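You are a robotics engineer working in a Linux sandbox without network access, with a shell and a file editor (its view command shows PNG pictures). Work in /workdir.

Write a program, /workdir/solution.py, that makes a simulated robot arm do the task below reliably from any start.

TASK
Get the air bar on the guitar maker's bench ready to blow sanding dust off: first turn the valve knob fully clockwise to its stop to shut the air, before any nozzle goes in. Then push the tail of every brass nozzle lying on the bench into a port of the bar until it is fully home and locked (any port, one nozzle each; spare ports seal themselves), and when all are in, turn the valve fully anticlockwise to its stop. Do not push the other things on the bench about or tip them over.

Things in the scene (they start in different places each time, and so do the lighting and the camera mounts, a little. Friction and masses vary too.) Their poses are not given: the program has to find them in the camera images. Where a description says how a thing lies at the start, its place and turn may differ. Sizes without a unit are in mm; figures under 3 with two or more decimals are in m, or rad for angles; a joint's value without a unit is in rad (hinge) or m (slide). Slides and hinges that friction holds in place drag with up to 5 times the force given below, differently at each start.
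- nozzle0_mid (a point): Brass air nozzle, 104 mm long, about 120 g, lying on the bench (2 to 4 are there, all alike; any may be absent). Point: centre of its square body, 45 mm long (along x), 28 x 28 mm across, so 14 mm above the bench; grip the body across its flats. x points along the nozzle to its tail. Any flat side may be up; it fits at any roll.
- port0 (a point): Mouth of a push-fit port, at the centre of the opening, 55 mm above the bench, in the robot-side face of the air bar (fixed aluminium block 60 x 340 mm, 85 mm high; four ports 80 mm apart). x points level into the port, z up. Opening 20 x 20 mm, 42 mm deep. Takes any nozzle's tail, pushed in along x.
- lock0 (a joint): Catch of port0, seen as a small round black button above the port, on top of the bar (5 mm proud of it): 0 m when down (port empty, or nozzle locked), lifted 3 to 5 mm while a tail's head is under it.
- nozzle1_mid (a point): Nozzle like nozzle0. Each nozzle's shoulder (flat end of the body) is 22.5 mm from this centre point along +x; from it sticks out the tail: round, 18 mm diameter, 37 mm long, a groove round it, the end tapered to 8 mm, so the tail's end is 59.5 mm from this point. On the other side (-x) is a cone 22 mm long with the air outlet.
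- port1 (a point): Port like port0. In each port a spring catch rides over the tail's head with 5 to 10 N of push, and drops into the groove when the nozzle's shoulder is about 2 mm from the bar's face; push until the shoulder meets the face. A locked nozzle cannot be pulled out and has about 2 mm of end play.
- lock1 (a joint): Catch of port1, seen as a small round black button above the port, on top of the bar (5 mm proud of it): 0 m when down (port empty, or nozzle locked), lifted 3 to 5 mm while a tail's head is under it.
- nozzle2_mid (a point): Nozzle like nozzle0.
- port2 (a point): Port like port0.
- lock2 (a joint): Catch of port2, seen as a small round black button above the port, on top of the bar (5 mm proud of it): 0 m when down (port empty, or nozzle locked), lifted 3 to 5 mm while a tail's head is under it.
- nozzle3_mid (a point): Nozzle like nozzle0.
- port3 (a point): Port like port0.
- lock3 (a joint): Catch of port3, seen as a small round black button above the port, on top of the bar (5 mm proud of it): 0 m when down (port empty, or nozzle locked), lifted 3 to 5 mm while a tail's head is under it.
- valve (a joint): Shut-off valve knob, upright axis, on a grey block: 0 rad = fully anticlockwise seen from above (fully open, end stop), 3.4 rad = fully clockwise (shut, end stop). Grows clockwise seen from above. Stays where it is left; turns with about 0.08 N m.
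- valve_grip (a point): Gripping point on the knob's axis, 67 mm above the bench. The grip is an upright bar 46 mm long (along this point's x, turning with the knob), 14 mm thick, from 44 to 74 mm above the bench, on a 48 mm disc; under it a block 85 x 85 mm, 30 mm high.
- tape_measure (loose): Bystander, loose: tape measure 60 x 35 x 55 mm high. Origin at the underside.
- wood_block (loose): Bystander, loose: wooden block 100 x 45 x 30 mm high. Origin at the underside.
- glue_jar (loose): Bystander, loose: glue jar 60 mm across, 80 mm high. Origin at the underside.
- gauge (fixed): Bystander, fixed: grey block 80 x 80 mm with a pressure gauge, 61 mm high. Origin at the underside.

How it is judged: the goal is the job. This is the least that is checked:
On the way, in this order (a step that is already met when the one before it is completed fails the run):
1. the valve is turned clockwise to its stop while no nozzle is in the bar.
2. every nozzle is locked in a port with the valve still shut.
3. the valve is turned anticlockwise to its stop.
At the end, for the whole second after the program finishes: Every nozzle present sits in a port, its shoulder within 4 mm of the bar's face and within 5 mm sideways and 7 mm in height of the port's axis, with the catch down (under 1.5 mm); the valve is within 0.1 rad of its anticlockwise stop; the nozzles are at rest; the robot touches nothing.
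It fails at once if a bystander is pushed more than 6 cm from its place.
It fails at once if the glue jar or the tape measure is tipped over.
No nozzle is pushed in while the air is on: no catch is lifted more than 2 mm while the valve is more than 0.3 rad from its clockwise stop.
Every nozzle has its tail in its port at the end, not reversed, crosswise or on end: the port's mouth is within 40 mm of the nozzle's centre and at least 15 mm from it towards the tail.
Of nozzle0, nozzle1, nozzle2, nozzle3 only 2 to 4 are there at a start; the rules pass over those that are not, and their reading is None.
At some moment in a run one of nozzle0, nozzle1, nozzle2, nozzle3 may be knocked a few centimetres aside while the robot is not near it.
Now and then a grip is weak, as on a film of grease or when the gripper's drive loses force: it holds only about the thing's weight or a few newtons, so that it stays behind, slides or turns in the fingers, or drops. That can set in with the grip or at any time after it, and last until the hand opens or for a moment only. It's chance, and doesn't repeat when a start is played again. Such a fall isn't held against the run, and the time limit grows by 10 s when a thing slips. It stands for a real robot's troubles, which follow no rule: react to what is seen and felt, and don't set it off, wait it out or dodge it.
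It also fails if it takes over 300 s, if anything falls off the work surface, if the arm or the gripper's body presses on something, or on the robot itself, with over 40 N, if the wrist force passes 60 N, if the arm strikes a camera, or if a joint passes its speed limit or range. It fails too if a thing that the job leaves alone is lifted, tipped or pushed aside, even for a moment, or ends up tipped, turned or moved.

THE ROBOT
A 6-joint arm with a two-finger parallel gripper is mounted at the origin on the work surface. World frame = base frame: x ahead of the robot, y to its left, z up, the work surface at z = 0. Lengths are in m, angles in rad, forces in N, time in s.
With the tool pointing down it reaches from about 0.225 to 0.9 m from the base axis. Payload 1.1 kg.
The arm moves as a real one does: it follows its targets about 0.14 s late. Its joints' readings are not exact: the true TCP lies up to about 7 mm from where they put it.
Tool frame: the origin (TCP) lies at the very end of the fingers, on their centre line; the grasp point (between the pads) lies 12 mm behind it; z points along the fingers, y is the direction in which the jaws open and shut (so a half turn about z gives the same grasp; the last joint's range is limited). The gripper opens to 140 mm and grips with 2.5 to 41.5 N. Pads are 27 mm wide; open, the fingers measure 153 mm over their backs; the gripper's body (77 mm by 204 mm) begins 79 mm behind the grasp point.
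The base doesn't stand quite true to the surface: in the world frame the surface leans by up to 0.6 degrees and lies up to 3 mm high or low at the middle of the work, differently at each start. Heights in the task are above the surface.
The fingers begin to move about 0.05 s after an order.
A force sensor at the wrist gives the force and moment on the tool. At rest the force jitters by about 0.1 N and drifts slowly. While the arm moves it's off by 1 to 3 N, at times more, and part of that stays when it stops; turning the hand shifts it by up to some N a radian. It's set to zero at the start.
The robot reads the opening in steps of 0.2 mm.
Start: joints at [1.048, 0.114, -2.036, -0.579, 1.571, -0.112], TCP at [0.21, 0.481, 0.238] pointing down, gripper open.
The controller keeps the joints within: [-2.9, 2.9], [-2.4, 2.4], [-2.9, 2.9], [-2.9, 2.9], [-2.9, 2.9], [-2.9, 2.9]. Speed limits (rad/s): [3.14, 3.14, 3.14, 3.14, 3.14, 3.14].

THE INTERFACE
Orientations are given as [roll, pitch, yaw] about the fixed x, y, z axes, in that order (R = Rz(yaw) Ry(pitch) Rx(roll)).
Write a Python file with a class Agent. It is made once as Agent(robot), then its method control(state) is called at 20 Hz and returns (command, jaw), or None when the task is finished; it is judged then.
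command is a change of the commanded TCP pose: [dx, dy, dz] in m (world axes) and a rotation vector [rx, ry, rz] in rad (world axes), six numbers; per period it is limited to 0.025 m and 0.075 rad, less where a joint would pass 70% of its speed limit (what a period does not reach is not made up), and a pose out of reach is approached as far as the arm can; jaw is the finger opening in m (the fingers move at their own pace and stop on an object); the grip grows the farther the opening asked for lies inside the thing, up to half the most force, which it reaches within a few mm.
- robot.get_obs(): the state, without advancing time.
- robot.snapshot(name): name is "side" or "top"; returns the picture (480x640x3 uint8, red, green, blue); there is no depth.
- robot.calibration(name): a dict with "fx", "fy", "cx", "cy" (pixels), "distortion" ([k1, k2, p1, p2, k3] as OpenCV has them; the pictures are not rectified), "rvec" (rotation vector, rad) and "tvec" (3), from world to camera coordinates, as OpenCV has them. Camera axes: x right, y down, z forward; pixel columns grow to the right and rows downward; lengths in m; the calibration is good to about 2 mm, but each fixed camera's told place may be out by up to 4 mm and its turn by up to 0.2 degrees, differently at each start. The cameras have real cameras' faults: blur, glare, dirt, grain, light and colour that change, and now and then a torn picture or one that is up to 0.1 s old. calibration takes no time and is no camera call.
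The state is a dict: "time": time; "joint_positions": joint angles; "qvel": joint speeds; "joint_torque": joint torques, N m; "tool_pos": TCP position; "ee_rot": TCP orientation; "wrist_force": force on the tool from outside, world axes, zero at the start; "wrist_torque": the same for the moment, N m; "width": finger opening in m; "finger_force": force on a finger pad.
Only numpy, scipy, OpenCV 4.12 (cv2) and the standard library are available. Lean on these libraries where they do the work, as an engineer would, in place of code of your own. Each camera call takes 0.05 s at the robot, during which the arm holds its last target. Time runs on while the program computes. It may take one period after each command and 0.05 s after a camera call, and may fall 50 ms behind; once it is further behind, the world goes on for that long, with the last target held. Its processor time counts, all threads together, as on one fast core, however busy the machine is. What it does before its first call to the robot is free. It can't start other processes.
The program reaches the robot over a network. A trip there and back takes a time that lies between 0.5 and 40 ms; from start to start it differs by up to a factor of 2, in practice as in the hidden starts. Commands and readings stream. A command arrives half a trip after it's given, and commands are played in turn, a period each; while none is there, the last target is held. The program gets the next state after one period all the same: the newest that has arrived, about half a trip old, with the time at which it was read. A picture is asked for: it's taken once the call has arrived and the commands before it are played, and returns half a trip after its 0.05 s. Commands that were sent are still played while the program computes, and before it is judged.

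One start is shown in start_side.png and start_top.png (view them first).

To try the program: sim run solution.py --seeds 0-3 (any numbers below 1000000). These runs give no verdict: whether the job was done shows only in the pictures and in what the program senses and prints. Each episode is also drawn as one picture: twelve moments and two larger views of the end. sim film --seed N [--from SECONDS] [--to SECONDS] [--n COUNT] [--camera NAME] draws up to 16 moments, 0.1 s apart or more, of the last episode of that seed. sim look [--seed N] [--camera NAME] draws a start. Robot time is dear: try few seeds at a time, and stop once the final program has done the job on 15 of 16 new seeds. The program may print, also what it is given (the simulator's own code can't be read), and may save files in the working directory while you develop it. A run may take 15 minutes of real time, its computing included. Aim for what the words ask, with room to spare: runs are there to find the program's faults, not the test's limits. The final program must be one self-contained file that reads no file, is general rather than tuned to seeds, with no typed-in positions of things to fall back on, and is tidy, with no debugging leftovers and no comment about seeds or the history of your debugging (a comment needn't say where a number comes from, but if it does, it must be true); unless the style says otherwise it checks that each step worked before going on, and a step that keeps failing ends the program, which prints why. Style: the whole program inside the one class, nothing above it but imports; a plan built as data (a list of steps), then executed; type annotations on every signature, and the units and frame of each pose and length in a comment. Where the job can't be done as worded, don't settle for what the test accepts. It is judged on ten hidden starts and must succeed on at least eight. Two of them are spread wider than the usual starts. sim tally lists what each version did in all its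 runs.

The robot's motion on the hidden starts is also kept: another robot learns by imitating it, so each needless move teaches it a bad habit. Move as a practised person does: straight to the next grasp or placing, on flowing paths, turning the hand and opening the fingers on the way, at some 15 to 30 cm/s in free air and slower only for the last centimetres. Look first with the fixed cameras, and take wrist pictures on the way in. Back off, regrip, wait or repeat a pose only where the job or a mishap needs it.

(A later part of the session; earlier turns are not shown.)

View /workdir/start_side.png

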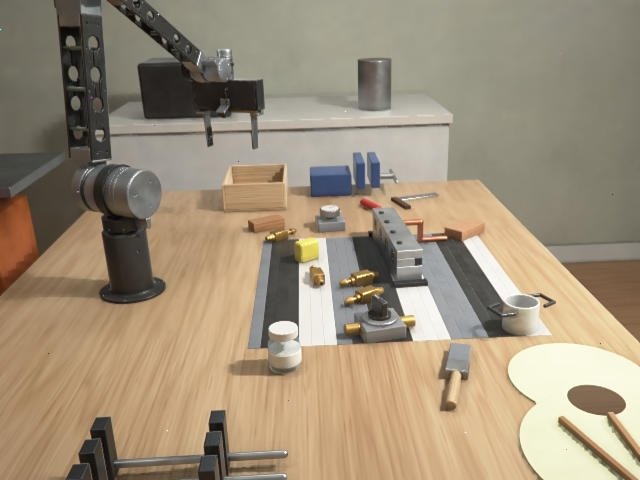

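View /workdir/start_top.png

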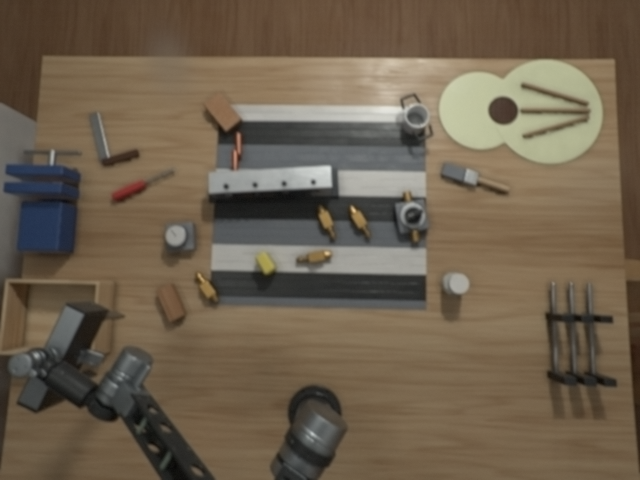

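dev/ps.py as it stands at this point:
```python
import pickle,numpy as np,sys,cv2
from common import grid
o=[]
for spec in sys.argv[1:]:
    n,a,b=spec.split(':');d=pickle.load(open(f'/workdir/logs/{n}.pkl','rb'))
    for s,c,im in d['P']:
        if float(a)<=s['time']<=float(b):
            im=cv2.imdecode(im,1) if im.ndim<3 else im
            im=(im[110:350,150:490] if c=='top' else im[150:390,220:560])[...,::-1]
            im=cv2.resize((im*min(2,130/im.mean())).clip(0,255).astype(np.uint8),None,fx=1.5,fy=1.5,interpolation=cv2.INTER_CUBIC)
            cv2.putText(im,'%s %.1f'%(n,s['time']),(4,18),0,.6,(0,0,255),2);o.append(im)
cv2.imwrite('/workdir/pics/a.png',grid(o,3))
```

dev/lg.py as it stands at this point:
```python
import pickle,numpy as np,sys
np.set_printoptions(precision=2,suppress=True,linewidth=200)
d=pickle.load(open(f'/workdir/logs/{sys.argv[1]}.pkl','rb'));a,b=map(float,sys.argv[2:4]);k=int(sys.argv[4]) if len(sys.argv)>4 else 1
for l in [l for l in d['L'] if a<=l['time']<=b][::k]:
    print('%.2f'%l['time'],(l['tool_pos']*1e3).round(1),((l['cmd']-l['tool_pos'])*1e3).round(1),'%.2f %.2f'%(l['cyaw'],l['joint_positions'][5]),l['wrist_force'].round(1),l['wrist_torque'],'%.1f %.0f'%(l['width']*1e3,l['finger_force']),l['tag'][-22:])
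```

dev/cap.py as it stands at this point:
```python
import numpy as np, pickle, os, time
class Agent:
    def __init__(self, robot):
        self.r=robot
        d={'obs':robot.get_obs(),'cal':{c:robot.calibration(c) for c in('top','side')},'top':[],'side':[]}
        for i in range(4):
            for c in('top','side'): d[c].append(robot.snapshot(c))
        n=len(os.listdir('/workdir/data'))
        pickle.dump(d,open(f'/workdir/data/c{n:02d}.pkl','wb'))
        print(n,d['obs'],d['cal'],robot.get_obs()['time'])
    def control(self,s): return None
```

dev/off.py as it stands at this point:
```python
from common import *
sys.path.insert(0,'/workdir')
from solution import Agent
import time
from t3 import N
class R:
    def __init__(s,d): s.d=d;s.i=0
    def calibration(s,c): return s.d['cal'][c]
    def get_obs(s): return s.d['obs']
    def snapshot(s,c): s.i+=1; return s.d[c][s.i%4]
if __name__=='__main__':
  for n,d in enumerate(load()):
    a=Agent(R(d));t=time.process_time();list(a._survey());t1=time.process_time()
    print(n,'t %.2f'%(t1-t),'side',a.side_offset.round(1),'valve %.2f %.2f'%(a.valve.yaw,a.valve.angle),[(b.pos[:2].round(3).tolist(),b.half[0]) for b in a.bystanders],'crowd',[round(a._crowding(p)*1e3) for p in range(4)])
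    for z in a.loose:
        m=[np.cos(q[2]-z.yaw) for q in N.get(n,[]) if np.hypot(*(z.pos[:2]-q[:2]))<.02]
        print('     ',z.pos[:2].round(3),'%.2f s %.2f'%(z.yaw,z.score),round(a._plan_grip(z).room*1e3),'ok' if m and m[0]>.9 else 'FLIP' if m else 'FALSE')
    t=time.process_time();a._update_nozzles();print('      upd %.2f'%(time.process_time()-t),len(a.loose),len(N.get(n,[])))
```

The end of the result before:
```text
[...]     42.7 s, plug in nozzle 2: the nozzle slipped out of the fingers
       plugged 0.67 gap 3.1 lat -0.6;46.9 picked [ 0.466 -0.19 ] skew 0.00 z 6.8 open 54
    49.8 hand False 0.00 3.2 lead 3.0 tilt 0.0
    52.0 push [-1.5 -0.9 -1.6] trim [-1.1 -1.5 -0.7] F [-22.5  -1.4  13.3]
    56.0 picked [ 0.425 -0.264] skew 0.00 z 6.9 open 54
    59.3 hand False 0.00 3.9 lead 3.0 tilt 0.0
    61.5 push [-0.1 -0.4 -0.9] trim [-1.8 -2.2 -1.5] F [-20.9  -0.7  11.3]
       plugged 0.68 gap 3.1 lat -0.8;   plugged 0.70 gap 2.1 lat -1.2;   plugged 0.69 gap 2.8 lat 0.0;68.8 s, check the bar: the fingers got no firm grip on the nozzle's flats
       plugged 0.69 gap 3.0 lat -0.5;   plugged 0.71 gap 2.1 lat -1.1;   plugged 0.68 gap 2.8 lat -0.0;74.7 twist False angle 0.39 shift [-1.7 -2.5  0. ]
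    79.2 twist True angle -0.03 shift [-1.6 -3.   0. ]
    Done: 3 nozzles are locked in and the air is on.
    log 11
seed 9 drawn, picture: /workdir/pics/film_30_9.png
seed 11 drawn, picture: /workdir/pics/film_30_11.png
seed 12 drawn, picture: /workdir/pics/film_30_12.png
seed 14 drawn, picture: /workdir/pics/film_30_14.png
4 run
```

```bash
cd /workdir/dev; python3 ps.py 10:16.5:21 10:28:31 11:25.2:25.3 11:34.6:34.7 11:18.9:21; python3 lg.py 10 48.0 49.6 2; python3 lg.py 11 18.1 19 1;  python3 lg.py 11 42 42.8 1; python3 lg.py 11 67.5 69 3;python3 lg.py 9 31 32.3 3; sim film --seed 14 --from 35 --to 39 --n 8
```

View /workdir/pics/a.png

```text
48.02 [288.5 110.   74.4] [ -5.9   0.3 -30.5] 1.54 -1.37 [-0.   1.1  1.6] [0.02 0.03 0.01] 54.1 0 /_reach_nozzle/_travel
48.12 [284.7 110.6  57.1] [ -2.1  -0.4 -23.9] 1.54 -1.36 [-0.2  1.4  1.5] [ 0.01  0.03 -0.01] 54.1 0 /_reach_nozzle/_travel
48.22 [283.6 110.6  43.1] [ -1.   -0.4 -18.3] 1.54 -1.36 [-0.5  0.6  0.2] [-0.01  0.01  0.02] 54.1 0 /_reach_nozzle/_travel
48.32 [283.3 110.6  32.3] [ -0.8  -0.4 -14.1] 1.54 -1.36 [-0.3 -0.  -0. ] [ 0.01  0.01 -0.  ] 54.1 0 /_reach_nozzle/_travel
48.42 [283.4 110.6  24. ] [ -0.8  -0.4 -11. ] 1.54 -1.36 [ 0.1 -0.   0.4] [-0.    0.01 -0.  ] 54.1 0 /_reach_nozzle/_travel
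48.52 [283.4 110.6  17.4] [-0.9 -0.4 -8.6] 1.54 -1.36 [0.3 0.3 0.6] [-0. -0.  0.] 54.1 0 /_reach_nozzle/_travel
48.62 [283.5 110.6  12.3] [-1.  -0.4 -5.4] 1.54 -1.36 [-0.8  0.1  0.1] [-0.01  0.02  0.01] 54.1 0 /_reach_nozzle/_travel
48.72 [283.4 110.6   8.5] [-0.8 -0.4 -2.5] 1.54 -1.36 [0.  0.  0.7] [ 0.    0.   -0.01] 54.1 0 h_nozzle/_travel/_wait
48.82 [283.1 110.6   6.2] [-0.5 -0.3 -0.2] 1.54 -1.36 [ 0.3 -0.1  0.6] [ 0.   -0.01  0.  ] 54.1 0 s/_pick/_pick/_set_jaw
48.92 [282.8 110.5   5.4] [-0.2 -0.3  0.6] 1.54 -1.36 [-0.2 -0.   0.3] [0.   0.02 0.01] 50.5 0 s/_pick/_pick/_set_jaw
49.02 [282.9 110.5   5.4] [-0.3 -0.3  0.6] 1.54 -1.36 [-0.1  0.   0.5] [-0.01  0.01 -0.01] 32.1 0 s/_pick/_pick/_set_jaw
49.12 [282.8 110.5   5.3] [-0.2 -0.3  0.7] 1.54 -1.36 [-0.1  0.1  0.5] [0.01 0.01 0.01] 10.7 0 s/_pick/_pick/_set_jaw
49.22 [282.7 110.5   5.2] [-0.1 -0.3  0.8] 1.54 -1.36 [-0.2  0.1  0.3] [-0.01  0.    0.  ] 1.4 0 s/_pick/_pick/_set_jaw
49.32 [282.6 110.5   5.1] [ 0.  -0.3  0.9] 1.54 -1.36 [-0.3 -0.1  0.7] [ 0.    0.02 -0.  ] 13.1 0 s/_pick/_pick/_set_jaw
49.42 [282.5 110.5   5. ] [ 0.1 -0.3  1. ] 1.54 -1.36 [-0.1  0.3  0.7] [-0.    0.01  0.01] 33.7 0 s/_pick/_pick/_set_jaw
49.52 [282.4 110.5   5. ] [ 0.1 -0.3  2.1] 1.54 -1.36 [-0.3  0.2  0.5] [0. 0. 0.] 50.7 0 l_ports/_search/_glide
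18.14 [ 463.7 -188.9    6.8] [-0.2 -0.1 -0.8] 1.26 -1.77 [-0.7 -0.   0.5] [-0.01 -0.01  0.  ] 28.1 21 s/_pick/_pick/_set_jaw
18.19 [ 463.7 -188.9    6.8] [-0.2 -0.1  0.5] 1.26 -1.77 [-0.4  0.   0.7] [-0.01  0.01  0.02] 28.1 21 l_ports/_carry/_travel
18.24 [ 463.7 -188.9    6.8] [-0.2 -0.1  3.6] 1.26 -1.77 [-0.4  0.1  0.9] [0.02 0.08 0.  ] 28.1 21 l_ports/_carry/_travel
18.29 [ 463.7 -188.9    6.8] [-0.2 -0.1  9. ] 1.26 -1.77 [-0.5 -0.1  0.7] [ 0.03  0.05 -0.01] 28.1 21 l_ports/_carry/_travel
18.34 [ 463.5 -188.8    7. ] [-0.  -0.2 16.4] 1.26 -1.77 [-0.1 -0.5 -0.7] [-0.03 -0.06  0.01] 27.9 8 l_ports/_carry/_travel
18.39 [ 463.1 -188.6    8.4] [ 0.4 -0.5 24.9] 1.26 -1.77 [ 0.  -0.1 -1.2] [-0.03 -0.06  0.01] 27.9 6 l_ports/_carry/_travel
18.44 [ 462.7 -188.4   11.8] [ 0.8 -0.7 33.6] 1.26 -1.77 [-0.1 -1.3 -1.1] [-0.02 -0.06 -0.  ] 27.9 5 l_ports/_carry/_travel
18.49 [ 462.5 -188.3   17.5] [ 1.  -0.7 41.5] 1.26 -1.77 [-0.5 -0.5 -1.5] [-0.05 -0.08  0.  ] 27.9 5 l_ports/_carry/_travel
18.54 [ 462.1 -188.1   25.3] [ 2.2  0.2 46.5] 1.26 -1.77 [-1.1 -0.5 -1.4] [-0.02 -0.06  0.01] 27.9 5 l_ports/_carry/_travel
18.59 [ 461.9 -187.9   35.2] [ 4.7  3.1 47.6] 1.26 -1.77 [ 0.8  0.9 -0. ] [ 0.02 -0.02 -0.  ] 17.8 0 rts/_put_back/_set_jaw
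18.64 [ 462. -188.   47.] [ 4.5  3.2 35.8] 1.26 -1.77 [-1.1 -1.4 -0.2] [-0.02  0.01  0.  ] 6.1 0 rts/_put_back/_set_jaw
18.69 [ 462.9 -187.9   59.8] [ 3.7  3.1 23. ] 1.26 -1.76 [ 1.1 -1.3  0.7] [-0.04  0.02 -0.01] 8.7 0 rts/_put_back/_set_jaw
18.74 [ 464.8 -187.4   71.8] [ 1.7  2.6 11. ] 1.26 -1.76 [ 1.1 -0.8  1.9] [-0.01 -0.01  0.01] 17.0 0 rts/_put_back/_set_jaw
18.79 [ 466.7 -187.1   80. ] [-0.1  2.3  2.8] 1.26 -1.76 [-0.1 -1.3  2.1] [ 0.01 -0.02  0.01] 27.1 0 rts/_put_back/_set_jaw
18.84 [ 467.2 -186.6   83.5] [-0.6  1.8 -0.7] 1.26 -1.76 [-0.1  0.5  1.6] [ 0.01 -0.02  0.01] 37.6 0 rts/_put_back/_set_jaw
18.89 [ 466.7 -185.9   83.8] [-0.1  1.1 -1. ] 1.26 -1.76 [0.2 0.4 0.3] [-0.01 -0.02  0.01] 47.5 0 rts/_put_back/_set_jaw
18.94 [ 466.1 -185.3   83.1] [0.5 0.5 0.9] 1.26 -1.75 [0.1 0.7 0.1] [0.01 0.   0.01] 51.7 0 l_ports/_search/_glide
18.99 [ 465.8 -185.    82.7] [0.8 0.2 4.6] 1.26 -1.75 [-0.4  0.  -0.1] [-0.01 -0.01 -0.01] 53.3 0 l_ports/_search/_glide
42.02 [ 469.3 -300.7    6.8] [-0.2 -0.1  3.7] -2.14 1.47 [-1.   0.5  0.6] [0.02 0.03 0.02] 27.9 21 l_ports/_carry/_travel
42.07 [ 469.3 -300.7    6.8] [-0.2 -0.1  9.2] -2.14 1.47 [-0.7 -0.3 -0.2] [-0.02  0.01  0.  ] 27.9 16 l_ports/_carry/_travel
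42.12 [ 469.2 -300.6    7. ] [-0.1 -0.2 16.7] -2.14 1.47 [-0.9 -0.  -1. ] [-0.05 -0.04  0.01] 27.9 6 l_ports/_carry/_travel
42.17 [ 468.8 -300.3    8.4] [ 0.3 -0.5 25.3] -2.14 1.47 [-1.3 -0.1 -1.2] [-0.06 -0.04  0.01] 27.9 6 l_ports/_carry/_travel
42.22 [ 468.4 -300.    11.7] [ 0.7 -0.8 34.1] -2.14 1.47 [-0.7 -0.1 -2.2] [-0.04 -0.02 -0.  ] 27.9 6 l_ports/_carry/_travel
42.27 [ 468.3 -299.9   17.6] [ 0.9 -0.9 42. ] -2.14 1.47 [ 0.5  0.4 -1.2] [-0.06 -0.04  0.  ] 27.9 6 l_ports/_carry/_travel
42.32 [ 468.  -299.6   25.5] [ 2.   0.3 47.2] -2.14 1.47 [-0.4 -0.3 -1.2] [-0.04 -0.03  0.  ] 27.9 6 l_ports/_carry/_travel
42.37 [ 467.7 -299.4   35.5] [ 4.5  3.7 48.5] -2.14 1.47 [ 0.6  0.4 -2.7] [-0.02  0.01 -0.  ] 18.8 0 rts/_put_back/_set_jaw
42.42 [ 468.  -299.4   47.6] [ 4.2  3.6 36.4] -2.14 1.47 [ 0.4  2.  -1.7] [-0.05  0.03  0.01] 6.5 0 rts/_put_back/_set_jaw
42.47 [ 469.  -298.9   60.6] [ 3.2  3.1 23.4] -2.14 1.47 [ 0.5 -0.2 -0.8] [-0.06  0.03 -0.02] 9.1 0 rts/_put_back/_set_jaw
42.52 [ 470.9 -298.    72.9] [ 1.3  2.2 11.1] -2.14 1.47 [-0.2 -0.4  0.6] [-0.02 -0.    0.02] 17.4 0 rts/_put_back/_set_jaw
42.57 [ 472.6 -297.5   81.2] [-0.4  1.7  2.8] -2.14 1.47 [-0.7  1.7  1.6] [-0.01 -0.01 -0.01] 27.3 0 rts/_put_back/_set_jaw
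42.62 [ 473.2 -296.9   84.8] [-1.   1.1 -0.8] -2.14 1.47 [-1.1  0.6  1.4] [-0.01 -0.02  0.  ] 38.0 0 rts/_put_back/_set_jaw
42.67 [ 472.7 -296.1   85. ] [-0.5  0.3 -1. ] -2.14 1.47 [-1.   0.   0.6] [-0.02  0.01 -0.01] 47.7 0 rts/_put_back/_set_jaw
42.72 [ 472.2 -295.5   84.4] [ 0.  -0.2  0.8] -2.14 1.47 [-0.4 -0.3 -0.1] [-0.04 -0.01  0.01] 51.9 0 l_ports/_search/_glide
42.77 [ 471.9 -295.3   84. ] [ 0.3 -0.4  4.4] -2.14 1.47 [-0.5 -0.  -0.2] [-0.03 -0.   -0.  ] 53.3 0 l_ports/_search/_glide
67.50 [284.4 100.8  39.2] [ -1.5  -1.  -18. ] 1.58 -1.43 [-0.4  0.8  0.6] [ 0.    0.01 -0.  ] 54.1 0 /_reach_nozzle/_travel
67.65 [284.4 100.8  25.8] [ -1.5  -0.9 -12.9] 1.58 -1.43 [-0.4  0.2 -0.4] [ 0.01 -0.01  0.  ] 54.1 0 /_reach_nozzle/_travel
67.80 [284.5 100.8  16.6] [-1.6 -1.  -8.8] 1.58 -1.43 [-0.4  0.3  0.4] [-0.   -0.01 -0.  ] 54.1 0 /_reach_nozzle/_travel
67.95 [284.4 100.8  10.3] [-1.5 -1.  -4.3] 1.58 -1.43 [-0.1 -0.2 -0.4] [-0.01 -0.01 -0.01] 54.1 0 h_nozzle/_travel/_wait
68.10 [283.7 100.5   7.3] [-0.8 -0.6 -1.3] 1.58 -1.43 [-0.5 -0.1 -0.6] [ 0.   -0.    0.01] 54.1 0 s/_pick/_pick/_set_jaw
68.25 [283.5 100.3   7. ] [-0.6 -0.4 -1. ] 1.58 -1.44 [-0.3 -0.  -0.2] [-0.   -0.02 -0.01] 32.1 0 s/_pick/_pick/_set_jaw
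68.40 [283.4 100.1   6.9] [-0.5 -0.3 -0.9] 1.58 -1.44 [-0.2 -0.1 -0.2] [-0.01 -0.    0.01] 3.8 0 s/_pick/_pick/_set_jaw
68.55 [283.2 100.1   6.7] [-0.3 -0.2 -0.7] 1.58 -1.44 [-0.1  0.  -0.2] [ 0. -0.  0.] 13.1 0 s/_pick/_pick/_set_jaw
68.70 [283.  100.1   6.6] [-0.2 -0.2 -0.6] 1.58 -1.44 [-0.4 -0.2 -0.3] [ 0.   -0.   -0.01] 44.4 0 s/_pick/_pick/_set_jaw
68.85 [283.1 100.1   6.6] [-0.2 -0.2  9.4] 1.58 -1.44 [ 0.  -0.  -0.1] [ 0.   -0.03 -0.  ] 50.1 0 ar/_reach_knob/_travel
69.00 [281.4  99.8  11.9] [ 1.5  0.1 34.2] 1.58 -1.44 [ 0.  -0.8 -1.6] [ 0.   -0.01 -0.01] 45.1 0 ar/_reach_knob/_travel
31.04 [281.3 -43.3  32.5] [ -0.5  -0.5 -14.1] 1.49 -1.85 [ 0.1 -0.7  0.1] [ 0.01 -0.01  0.  ] 54.1 0 /_reach_nozzle/_travel
31.19 [281.4 -43.4  20.9] [ -0.6  -0.5 -10. ] 1.49 -1.85 [-0.3 -0.1  0. ] [-0.01 -0.01 -0.  ] 54.1 0 /_reach_nozzle/_travel
31.34 [281.5 -43.4  12.9] [-0.7 -0.5 -6. ] 1.49 -1.85 [ 0.8 -0.4  0.1] [-0. -0. -0.] 54.1 0 /_reach_nozzle/_travel
31.49 [281.4 -43.4   8. ] [-0.7 -0.5 -2. ] 1.49 -1.85 [ 0.3 -0.2 -0. ] [-0.01 -0.01 -0.01] 54.1 0 h_nozzle/_travel/_wait
31.64 [281.2 -43.5   6.5] [-0.4 -0.3 -0.5] 1.49 -1.85 [0.1 0.2 0.1] [-0.01 -0.    0.01] 49.3 0 s/_pick/_pick/_set_jaw
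31.79 [281.3 -43.7   6.6] [-0.5 -0.1 -0.6] 1.49 -1.85 [-0.  -0.2  0.5] [-0.   -0.02 -0.  ] 19.8 0 s/_pick/_pick/_set_jaw
31.94 [281.1 -43.8   6.4] [-0.4 -0.1 -0.4] 1.49 -1.85 [ 0.2 -0.1  0.1] [ 0.01 -0.    0.01] 1.2 0 s/_pick/_pick/_set_jaw
32.09 [281.  -43.7   6.3] [-0.2 -0.1 -0.3] 1.49 -1.85 [-0.1 -0.   0.1] [-0.01  0.    0.  ] 24.7 0 s/_pick/_pick/_set_jaw
32.24 [280.9 -43.7   6.2] [-0.1 -0.2  1.4] 1.49 -1.85 [-0.1 -0.3  0.3] [0. 0. 0.] 51.1 0 ar/_reach_knob/_travel
picture: /workdir/dev/pics/part_0_14.png
```

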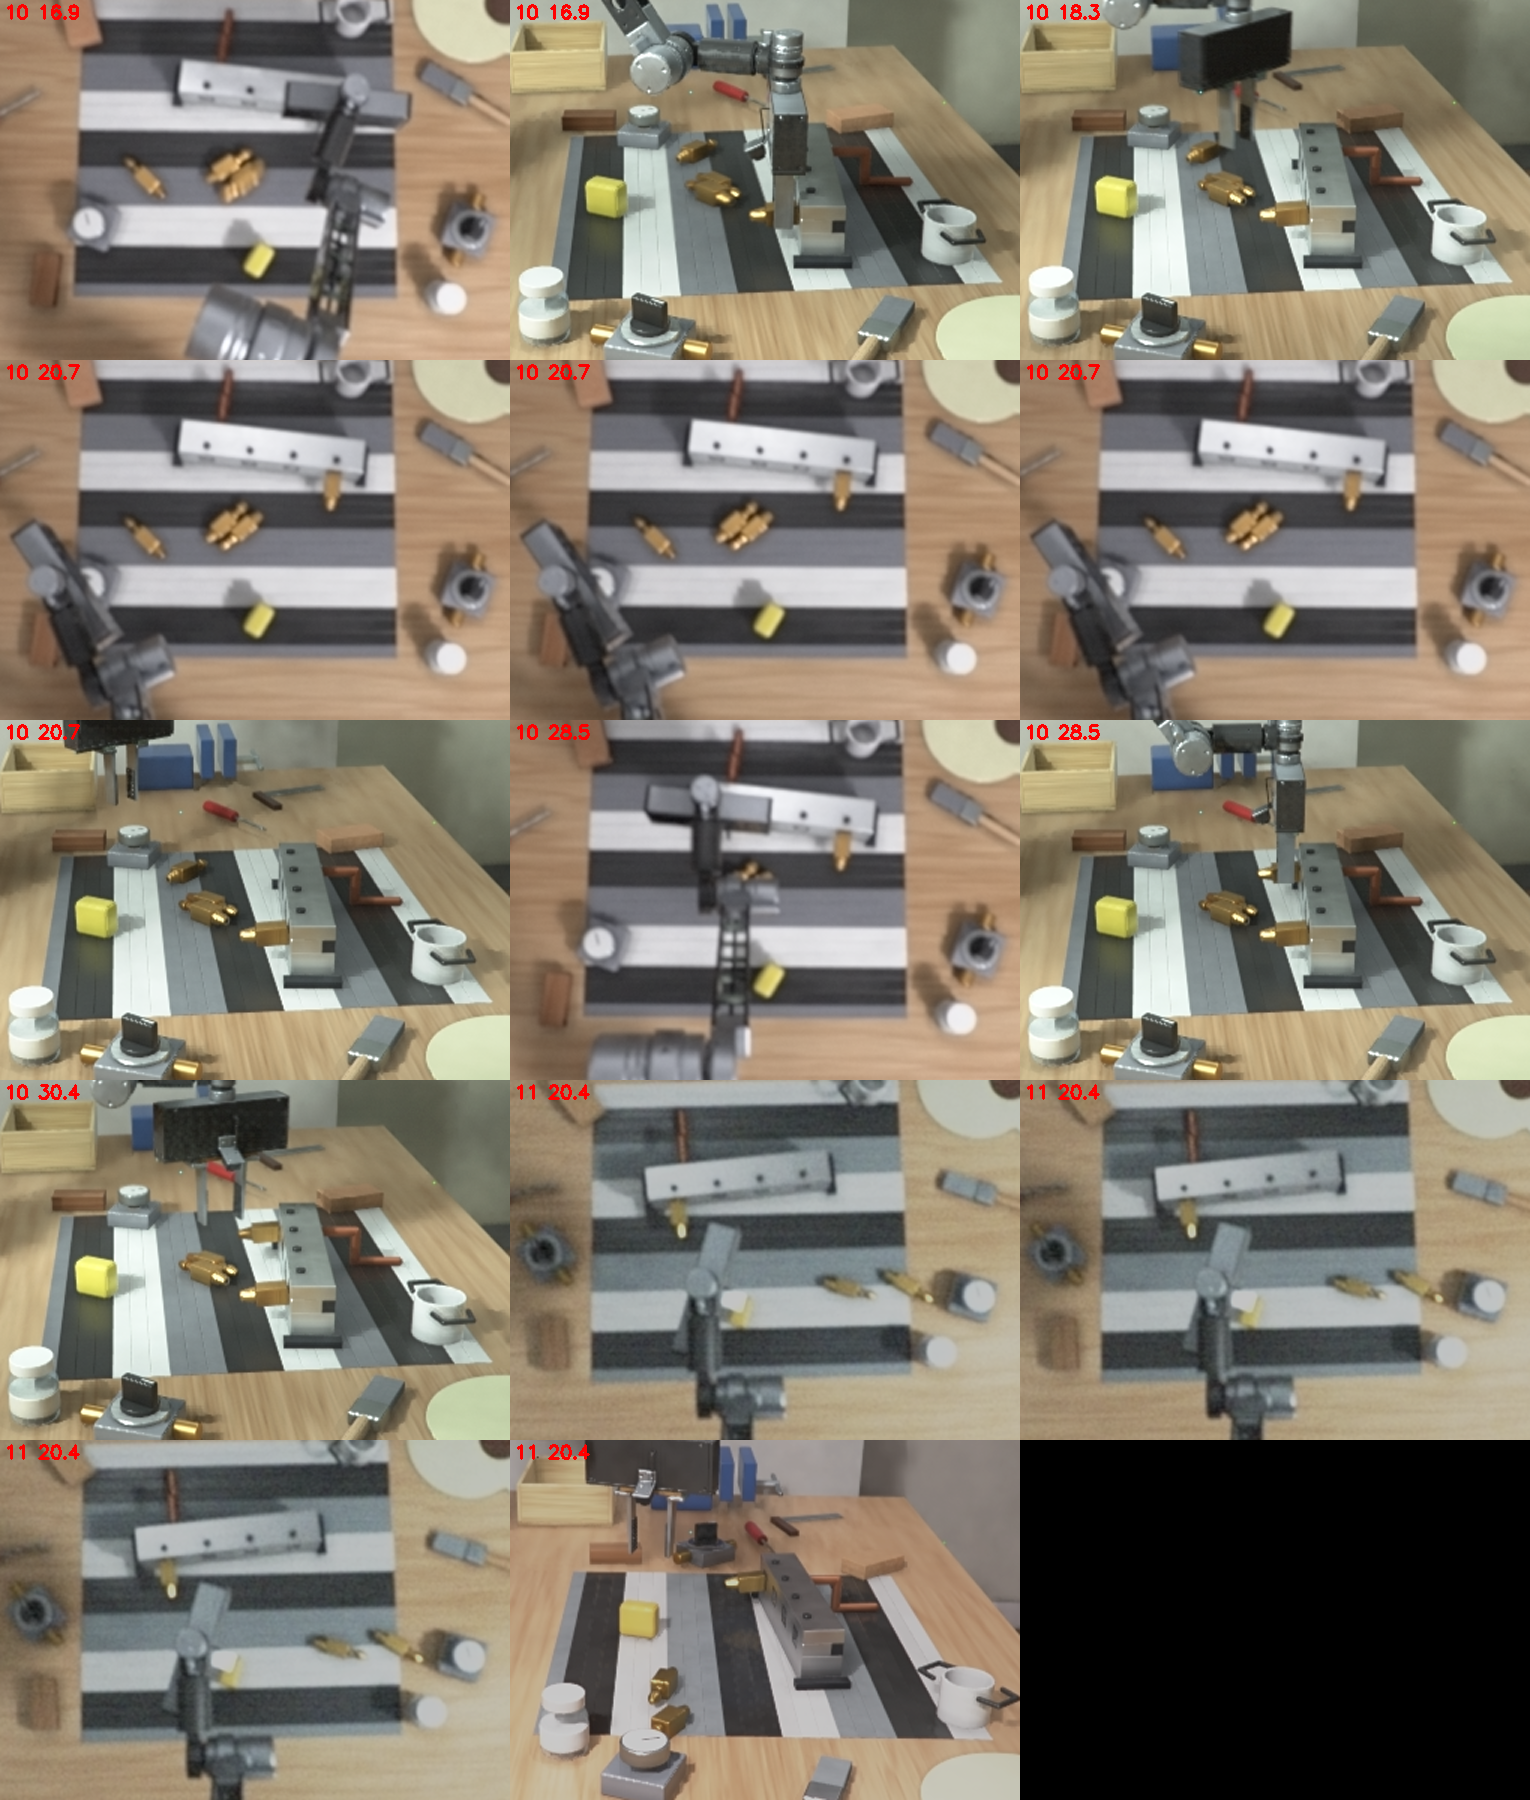

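```bash
cd /workdir; rm -rf dev/pics; sim run dev/cap.py --seeds 16-35 | grep -c "ran"; cd dev; cat > t12.py <<'E'
from off import *
o=[];lab={}
for n,d in enumerate(load()):
    a=Agent(R(d));list(a._survey());top=a._picture('top',4);side=a._picture('side',4)
    print(n,len(a.loose),'valve',a.valve.pos[:2].round(2),'%.2f %.2f'%(a.valve.yaw,a.valve.angle),'crowd',[round(a._crowding(p)*1e3) for p in range(4)],[round(z.score,2) for z in a.loose],[round(a._plan_grip(z).room*1e3) for z in a.loose])
    for z in a.loose:
        X,Y=np.meshgrid(np.arange(-.06,.075,.0009),np.arange(-.03,.03,.0009))
        im=cv2.remap(top,np.float32(a._project('top',np.dstack([X,-Y,0*X+.005])@a._axes(z.yaw)+z.pos)),None,cv2.INTER_CUBIC)
        im=np.ascontiguousarray(im.clip(0,255).astype(np.uint8)[...,::-1]);cv2.putText(im,str(len(o)),(1,11),0,.4,(0,0,255),1);o.append(im)
        lab.setdefault(n,[]).append((*z.pos[:2],z.yaw,len(o)-1))
pickle.dump(lab,open('lab.pkl','wb'));cv2.imwrite('/workdir/pics/a.png',grid(o,10))
D=load()[16:];cv2.imwrite('/workdir/pics/b.png',grid([d['top'][0][110:350,150:490,::-1] for d in D],5))
E
OMP_NUM_THREADS=1 python3 t12.py
```

View /workdir/pics/a.png

View /workdir/pics/b.png

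```text
20
0 2 valve [ 0.62 -0.35] 0.51 1.21 crowd [0, 0, 0, 0] [0.72, 0.73] [13, 13]
1 4 valve [ 0.59 -0.31] -0.54 1.73 crowd [0, 0, 0, 0] [0.72, 0.74, 0.72, 0.73] [13, 13, 13, 13]
2 3 valve [ 0.48 -0.29] -0.09 2.01 crowd [0, 0, 0, 0] [0.71, 0.72, 0.67] [13, 13, 13]
3 3 valve [ 0.48 -0.39] -0.00 1.92 crowd [0, 0, 0, 0] [0.74, 0.7, 0.72] [9, 13, 13]
4 4 valve [ 0.43 -0.3 ] -0.39 1.70 crowd [0, 0, 0, 0] [0.69, 0.66, 0.73, 0.66] [13, 13, 13, 13]
5 3 valve [0.41 0.43] -0.55 1.89 crowd [0, 0, 5, 0] [0.69, 0.7, 0.65] [13, 13, 13]
6 4 valve [0.42 0.42] 0.25 1.99 crowd [0, 0, 0, 0] [0.72, 0.73, 0.63, 0.68] [13, 13, 13, 13]
7 2 valve [0.46 0.27] -0.45 1.29 crowd [0, 0, 0, 0] [0.68, 0.71] [13, 13]
8 2 valve [ 0.55 -0.28] 0.65 1.52 crowd [0, 0, 0, 0] [0.72, 0.67] [13, 13]
9 3 valve [0.55 0.39] 0.68 2.25 crowd [0, 0, 0, 0] [0.68, 0.7, 0.63] [13, 13, 13]
10 3 valve [ 0.5  -0.37] -0.03 1.89 crowd [0, 0, 0, 0] [0.73, 0.74, 0.74] [13, 13, 13]
11 2 valve [0.42 0.26] -0.75 1.34 crowd [0, 0, 0, 0] [0.78, 0.68] [13, 13]
12 4 valve [ 0.42 -0.44] -0.40 1.34 crowd [0, 0, 0, 0] [0.74, 0.74, 0.76, 0.67] [13, 13, 13, 13]
13 4 valve [ 0.45 -0.38] -0.51 1.58 crowd [0, 0, 0, 0] [0.74, 0.73, 0.71, 0.72] [13, 13, 13, 13]
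14 4 valve [0.43 0.39] 0.34 1.91 crowd [0, 20, 0, 0] [0.76, 0.7, 0.7, 0.69] [13, 13, 13, 13]
15 2 valve [0.54 0.34] -0.07 2.02 crowd [0, 0, 0, 12] [0.72, 0.73] [13, 13]
16 2 valve [0.59 0.31] -0.50 1.59 crowd [0, 0, 37, 0] [0.72, 0.72] [13, 13]
17 3 valve [ 0.49 -0.27] 0.26 1.83 crowd [0, 0, 0, 0] [0.67, 0.68, 0.69] [13, 9, 13]
18 3 valve [0.54 0.42] 0.36 2.10 crowd [0, 0, 0, 0] [0.72, 0.73, 0.67] [13, 13, 13]
19 3 valve [0.52 0.3 ] -0.05 2.05 crowd [0, 0, 0, 0] [0.74, 0.7, 0.71] [13, 13, 13]
20 2 valve [0.42 0.49] 0.41 1.63 crowd [0, 0, 0, 0] [0.78, 0.73] [13, 13]
21 4 valve [0.46 0.45] 0.06 1.46 crowd [0, 0, 0, 0] [0.73, 0.71, 0.69, 0.69] [13, 13, 13, 13]
22 3 valve [ 0.51 -0.32] -0.51 1.59 crowd [0, 0, 0, 0] [0.7, 0.73, 0.68] [13, 13, 13]
23 2 valve [0.42 0.33] 0.55 1.42 crowd [0, 0, 9, 0] [0.7, 0.71] [13, 13]
24 2 valve [ 0.42 -0.33] -0.16 1.23 crowd [0, 0, 0, 0] [0.67, 0.69] [13, 13]
25 4 valve [ 0.55 -0.37] 0.18 1.93 crowd [0, 0, 0, 0] [0.74, 0.77, 0.7, 0.71] [13, 13, 13, 13]
26 4 valve [ 0.54 -0.34] -0.19 2.08 crowd [0, 0, 0, 0] [0.67, 0.71, 0.69, 0.65] [13, 13, 13, 13]
27 2 valve [0.44 0.39] -0.39 1.53 crowd [0, 0, 0, 0] [0.71, 0.68] [13, 13]
28 4 valve [ 0.6  -0.36] -0.34 1.93 crowd [0, 0, 0, 0] [0.69, 0.69, 0.66, 0.71] [13, 13, 13, 13]
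29 3 valve [0.47 0.39] -0.46 1.46 crowd [0, 0, 0, 0] [0.68, 0.67, 0.65] [13, 13, 13]
30 3 valve [ 0.49 -0.36] -0.04 1.53 crowd [0, 0, 0, 0] [0.71, 0.68, 0.68] [13, 13, 13]
31 2 valve [ 0.4  -0.41] 0.47 1.35 crowd [0, 0, 0, 0] [0.71, 0.75] [13, 13]
32 2 valve [ 0.53 -0.32] 0.43 1.65 crowd [0, 0, 0, 0] [0.7, 0.7] [13, 13]
33 4 valve [0.58 0.27] -0.32 1.95 crowd [0, 0, 0, 0] [0.75, 0.69, 0.71, 0.71] [13, 13, 13, 13]
34 3 valve [0.44 0.37] 0.87 1.74 crowd [0, 0, 0, 0] [0.64, 0.71, 0.72] [13, 13, 13]
35 4 valve [0.48 0.45] 0.16 1.74 crowd [0, 0, 0, 0] [0.74, 0.77, 0.69, 0.67] [13, 13, 13, 13]
```

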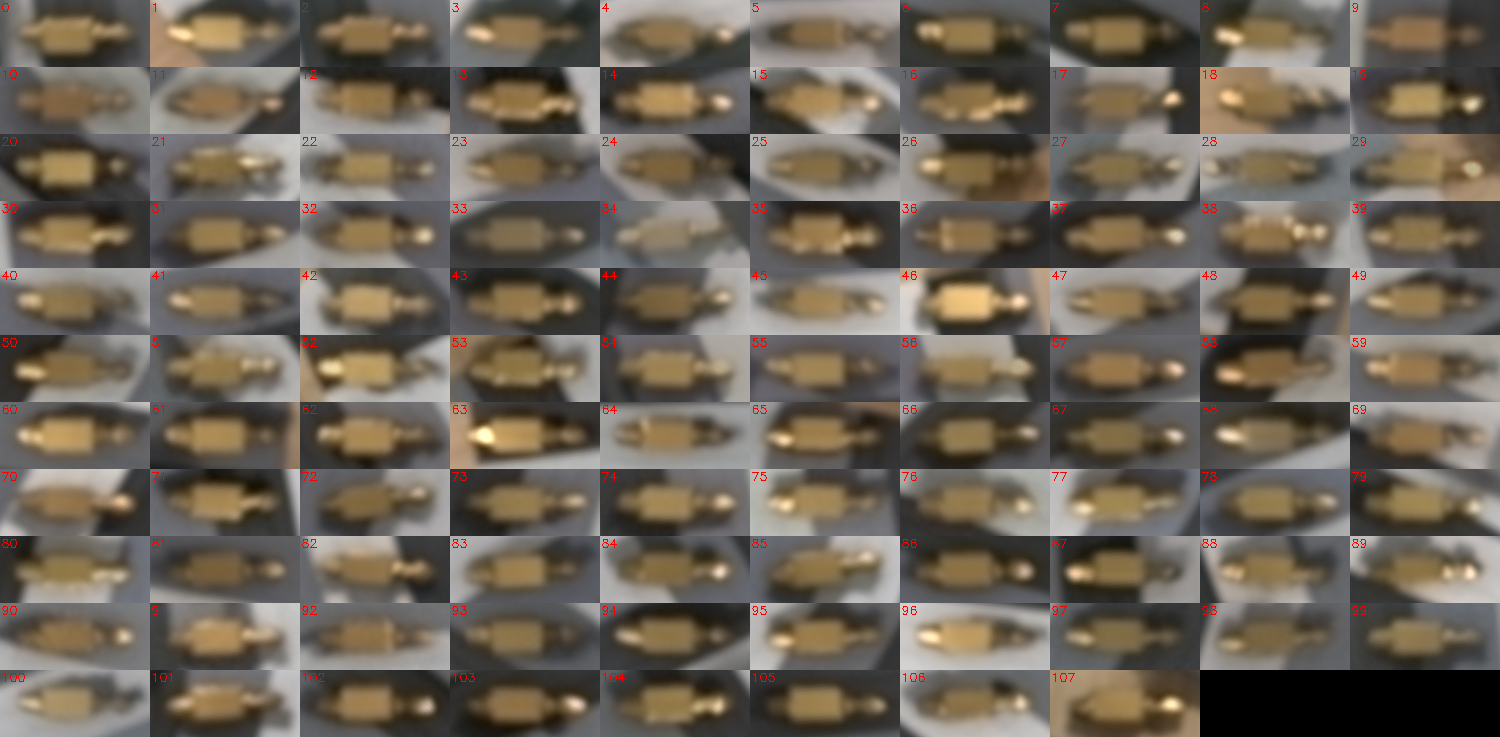

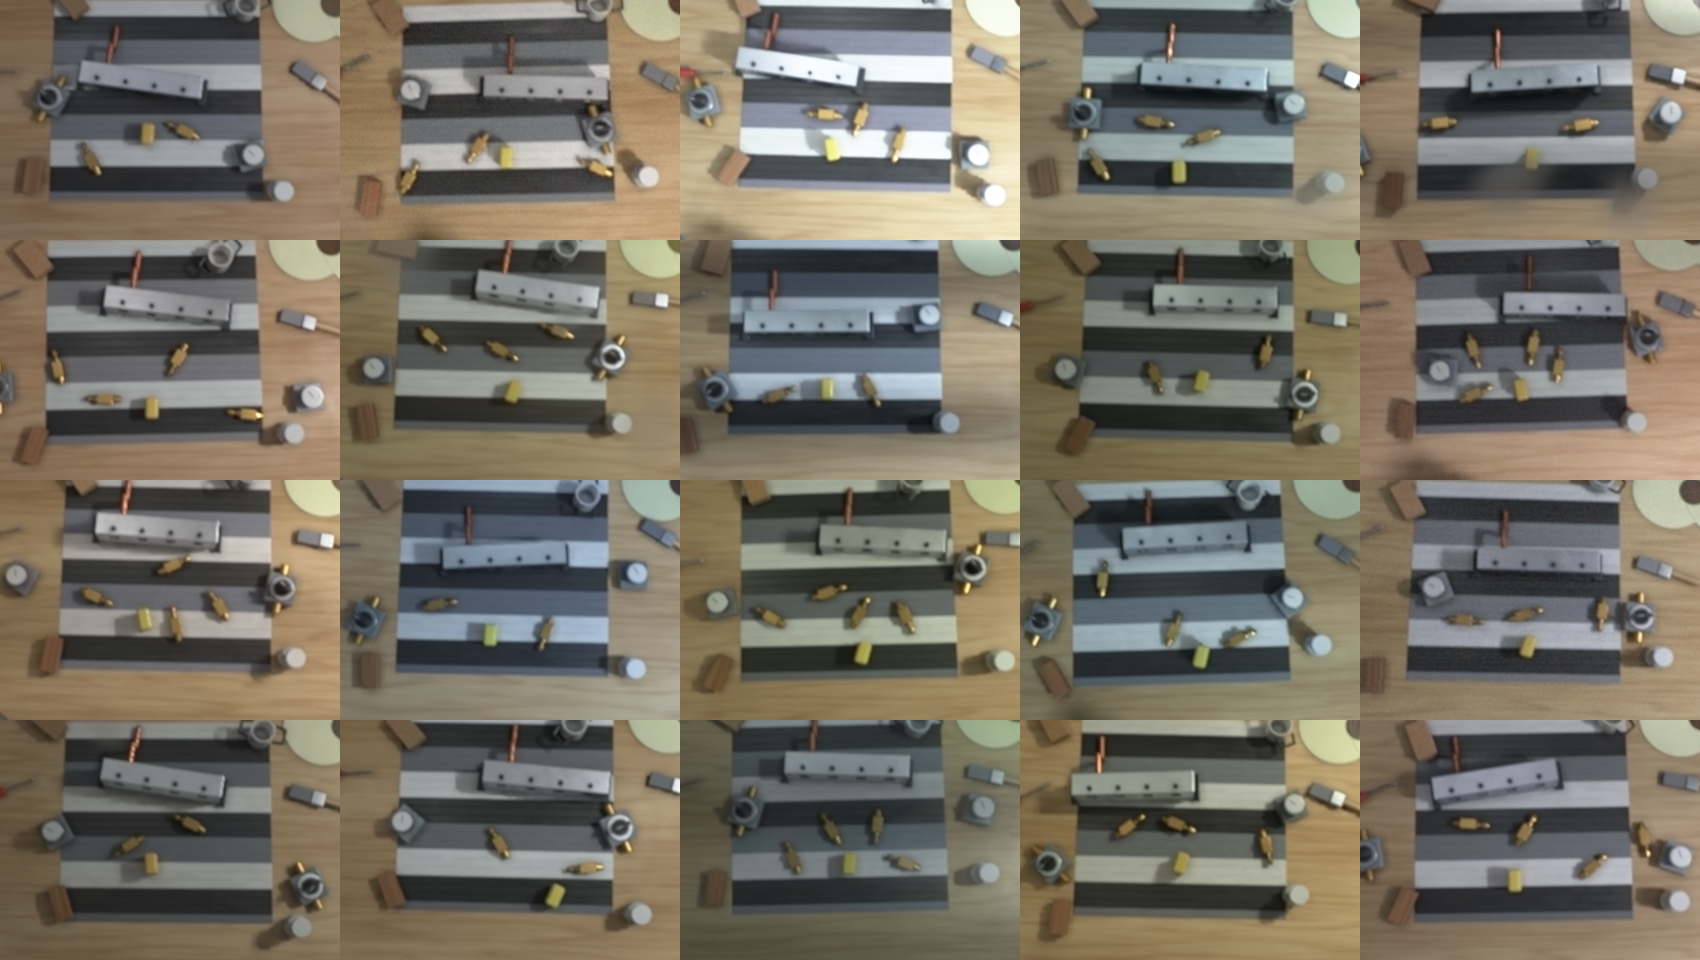

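```bash
cd /workdir/dev; cat > t13.py <<'E'
from off import *
from multiprocessing import Pool
lab=pickle.load(open('lab.pkl','rb'));D=load();src=open('/workdir/solution.py').read()
FL=eval(open('flips.txt').read())
def margins(reps,show=False):
    s=src
    for a,b in reps: assert a in s,a; s=s.replace(a,b)
    g={};exec(s,g);A=g['Agent'];o=[]
    for n,d in enumerate(D):
        a=A(R(d));top=a._picture('top',3);side=a._picture('side')
        for x,y,yaw,i in lab[n]:
            yaw+=np.pi*(i in FL);pos=np.array([x,y,.014]);f=[]
            for way in(yaw,yaw+np.pi):
                sc,off,t=a._match('top',top,'nozzle',pos,way+np.linspace(-.12,.12,3),7)
                f.append((sc,a._match('side',side,'nozzle',a._displace(pos,off),[t],6)[0]))
            o.append([i,n,f[0][0],f[0][0]-f[1][0],f[0][1]-f[1][1]])
    return np.array(o)
def rep(r):
    o=margins(r);t=''
    for w in(0,.3,.6):
        c=o[:,3]+w*o[:,4];t+=' | z %.2f min %s'%(c.mean()/c.std(),(np.sort(c)[:3]/c.mean()).round(2))
    print([b for _,b in r],'%.2f'%o[:,2].min(),t,flush=True)
if __name__=='__main__':
  if len(sys.argv)>1: Pool(4).map(rep,eval(sys.argv[1]),1)
  else:
    o=margins([]);o=o[np.argsort(o[:,3]+.3*o[:,4])][:8];print(o.round(3));ims=[]
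    for i,n,*_ in o:
        n=int(n);a=Agent(R(D[n]));x,y,yaw,_=[l for l in lab[n] if l[3]==i][0];pos=np.array([x,y,.014]);yaw+=np.pi*(i in FL)
        for c in('top','side'):
            u=a._project(c,pos);im=cv2.resize(cv2.getRectSubPix(a._picture(c,4),(61,51),tuple(u)),None,fx=6,fy=6,interpolation=cv2.INTER_CUBIC).clip(0,255).astype(np.uint8)[...,::-1].copy()
            cv2.circle(im,tuple(((a._project(c,pos+.065*a._axes(yaw)[0])-u+[30.5,25.5])*6).astype(int)),3,(0,0,255),-1);cv2.putText(im,str(int(i)),(3,20),0,.7,(0,0,255),2);ims.append(im)
    cv2.imwrite('/workdir/pics/a.png',grid(ims,4))
E
echo "[28]" > flips.txt; OMP_NUM_THREADS=1 python3 t13.py
```

View /workdir/pics/a.png

```text
[[ 2.80e+01  9.00e+00  6.94e-01 -1.50e-02  1.80e-02]
 [ 4.50e+01  1.40e+01  7.09e-01  1.40e-02  2.40e-02]
 [ 9.20e+01  3.00e+01  6.91e-01  1.20e-02  3.20e-02]
 [ 2.20e+01  6.00e+00  6.18e-01  1.40e-02  2.90e-02]
 [ 6.90e+01  2.30e+01  7.00e-01  2.10e-02  3.10e-02]
 [ 4.70e+01  1.50e+01  7.18e-01  5.90e-02 -6.90e-02]
 [ 2.70e+01  9.00e+00  6.83e-01  4.50e-02 -6.00e-03]
 [ 7.90e+01  2.60e+01  6.95e-01  3.30e-02  3.40e-02]]
```

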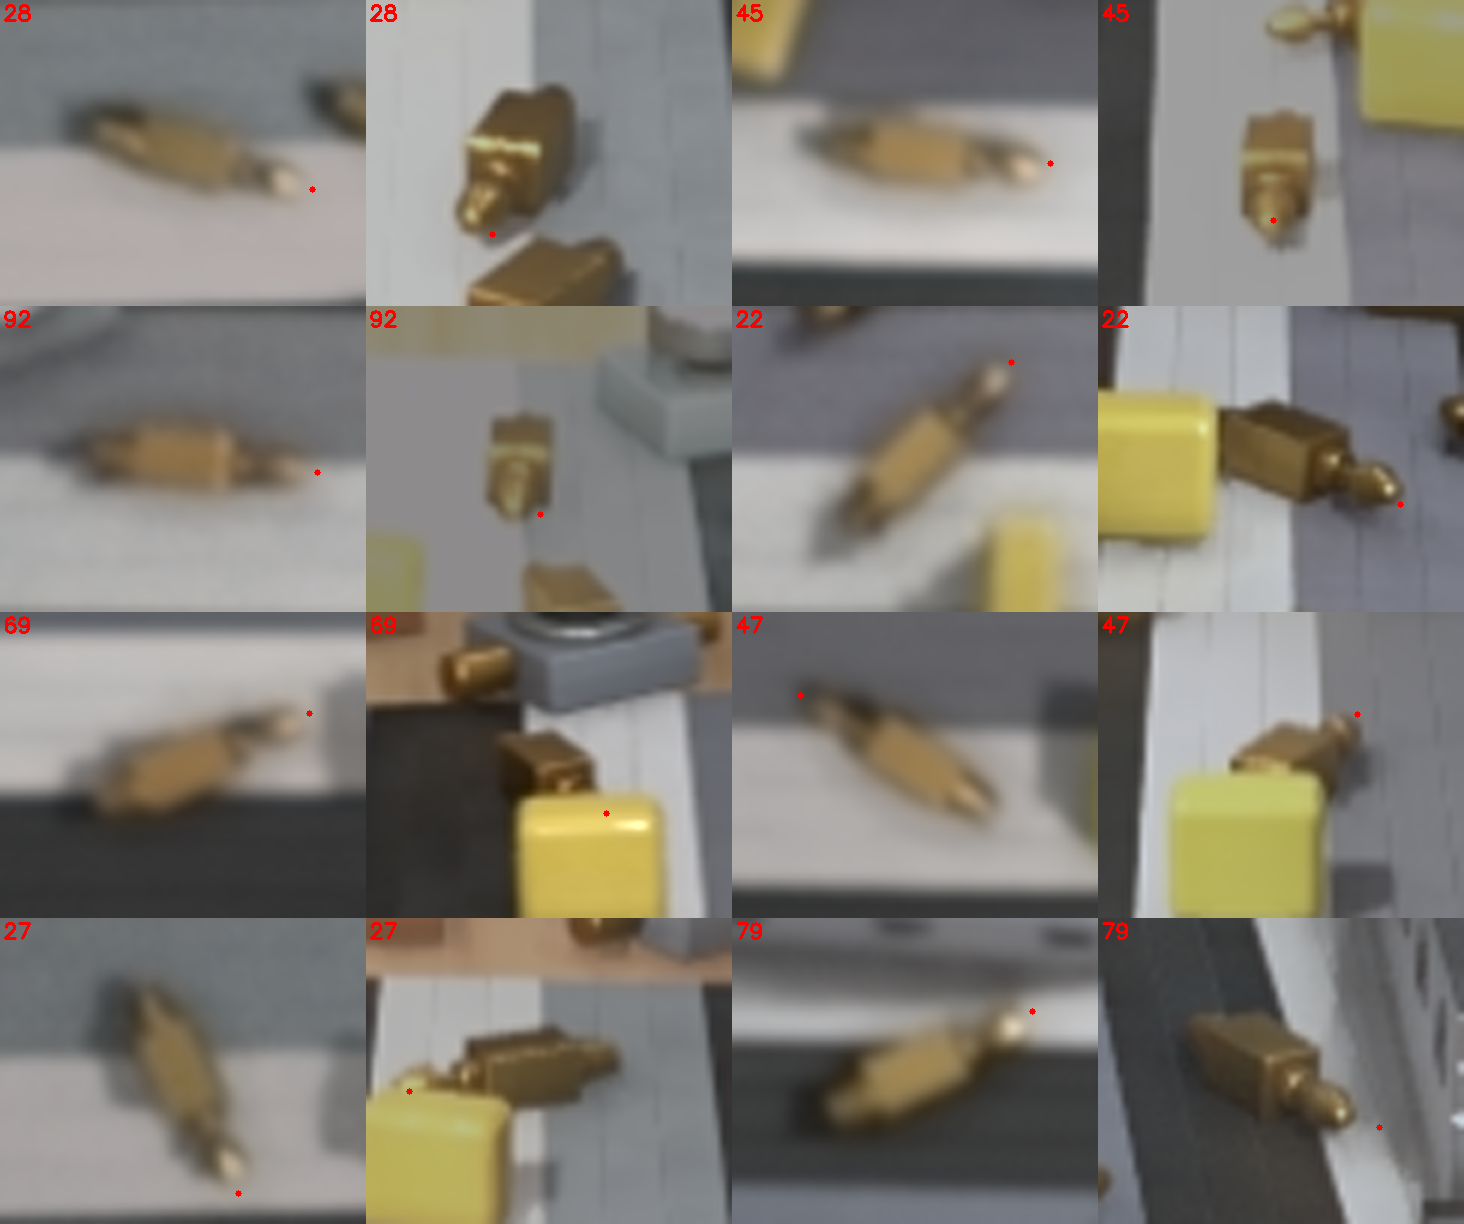

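```bash
cd /workdir/dev; OMP_NUM_THREADS=1 python3 t13.py "[[('1.5 * yellow',a+' * yellow'),('(1, 0.8, 1.5, 0)',b),('0.045 ** 2',c+' ** 2')] for a in('1.5','2.5','4') for b in('(1, 0.8, 1.5, 0)','(1, 1.5, 1.5, 0)','(1, 1, 2.5, 0)') for c in('0.045','0.07')]"
```

```text
['1.5 * yellow', '(1, 1.5, 1.5, 0)', '0.045 ** 2'] 0.62  | z 3.12 min [-0.08  0.08  0.35] | z 3.25 min [-0.01  0.22  0.4 ] | z 3.07 min [0.04 0.17 0.28]
['1.5 * yellow', '(1, 0.8, 1.5, 0)', '0.045 ** 2'] 0.62  | z 3.03 min [-0.23  0.19  0.21] | z 3.14 min [-0.12  0.26  0.28] | z 3.02 min [-0.04  0.18  0.29]
['1.5 * yellow', '(1, 1.5, 1.5, 0)', '0.07 ** 2'] 0.64  | z 2.92 min [-0.13 -0.02  0.32] | z 3.08 min [-0.05  0.12  0.34] | z 2.94 min [0.01 0.15 0.17]
['1.5 * yellow', '(1, 0.8, 1.5, 0)', '0.07 ** 2'] 0.64  | z 2.73 min [-0.31  0.13  0.14] | z 2.90 min [-0.18  0.2   0.21] | z 2.84 min [-0.09  0.16  0.24]
['1.5 * yellow', '(1, 1, 2.5, 0)', '0.045 ** 2'] 0.62  | z 3.05 min [-0.23  0.14  0.22] | z 3.11 min [-0.13  0.26  0.27] | z 2.92 min [-0.06 -0.    0.23]
['1.5 * yellow', '(1, 1, 2.5, 0)', '0.07 ** 2'] 0.66  | z 2.68 min [-0.32  0.02  0.16] | z 2.81 min [-0.18  0.13  0.19] | z 2.71 min [-0.08  0.03  0.16]
['2.5 * yellow', '(1, 0.8, 1.5, 0)', '0.045 ** 2'] 0.60  | z 3.57 min [0.14 0.37 0.49] | z 3.61 min [0.19 0.45 0.48] | z 3.33 min [0.23 0.27 0.39]
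['2.5 * yellow', '(1, 0.8, 1.5, 0)', '0.07 ** 2'] 0.64  | z 3.45 min [0.08 0.33 0.45] | z 3.58 min [0.16 0.41 0.45] | z 3.34 min [0.2  0.21 0.44]
['2.5 * yellow', '(1, 1.5, 1.5, 0)', '0.045 ** 2'] 0.61  | z 3.32 min [0.23 0.24 0.37] | z 3.50 min [0.26 0.34 0.4 ] | z 3.29 min [0.27 0.38 0.42]
['2.5 * yellow', '(1, 1.5, 1.5, 0)', '0.07 ** 2'] 0.64  | z 3.34 min [0.17 0.2  0.46] | z 3.52 min [0.23 0.31 0.55] | z 3.28 min [0.24 0.35 0.4 ]
['2.5 * yellow', '(1, 1, 2.5, 0)', '0.045 ** 2'] 0.58  | z 3.64 min [0.14 0.31 0.48] | z 3.59 min [0.18 0.39 0.45] | z 3.24 min [0.14 0.21 0.28]
['2.5 * yellow', '(1, 1, 2.5, 0)', '0.07 ** 2'] 0.64  | z 3.51 min [0.09 0.24 0.45] | z 3.56 min [0.14 0.33 0.43] | z 3.27 min [0.1  0.18 0.39]
['4 * yellow', '(1, 0.8, 1.5, 0)', '0.07 ** 2'] 0.61  | z 3.62 min [0.43 0.43 0.44] | z 3.82 min [0.48 0.48 0.5 ] | z 3.57 min [0.4  0.47 0.49]
['4 * yellow', '(1, 1.5, 1.5, 0)', '0.045 ** 2'] 0.58  | z 3.34 min [0.28 0.34 0.36] | z 3.51 min [0.36 0.46 0.48] | z 3.20 min [0.18 0.29 0.41]
['4 * yellow', '(1, 0.8, 1.5, 0)', '0.045 ** 2'] 0.56  | z 3.60 min [0.37 0.37 0.42] | z 3.70 min [0.31 0.47 0.5 ] | z 3.38 min [0.26 0.27 0.34]
['4 * yellow', '(1, 1.5, 1.5, 0)', '0.07 ** 2'] 0.62  | z 3.34 min [0.34 0.35 0.35] | z 3.61 min [0.34 0.47 0.47] | z 3.35 min [0.29 0.39 0.48]
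['4 * yellow', '(1, 1, 2.5, 0)', '0.07 ** 2'] 0.60  | z 3.73 min [0.43 0.43 0.44] | z 3.84 min [0.45 0.5  0.51] | z 3.49 min [0.4  0.43 0.44]
['4 * yellow', '(1, 1, 2.5, 0)', '0.045 ** 2'] 0.53  | z 3.63 min [0.37 0.38 0.45] | z 3.71 min [0.36 0.48 0.53] | z 3.34 min [0.22 0.35 0.37]
```

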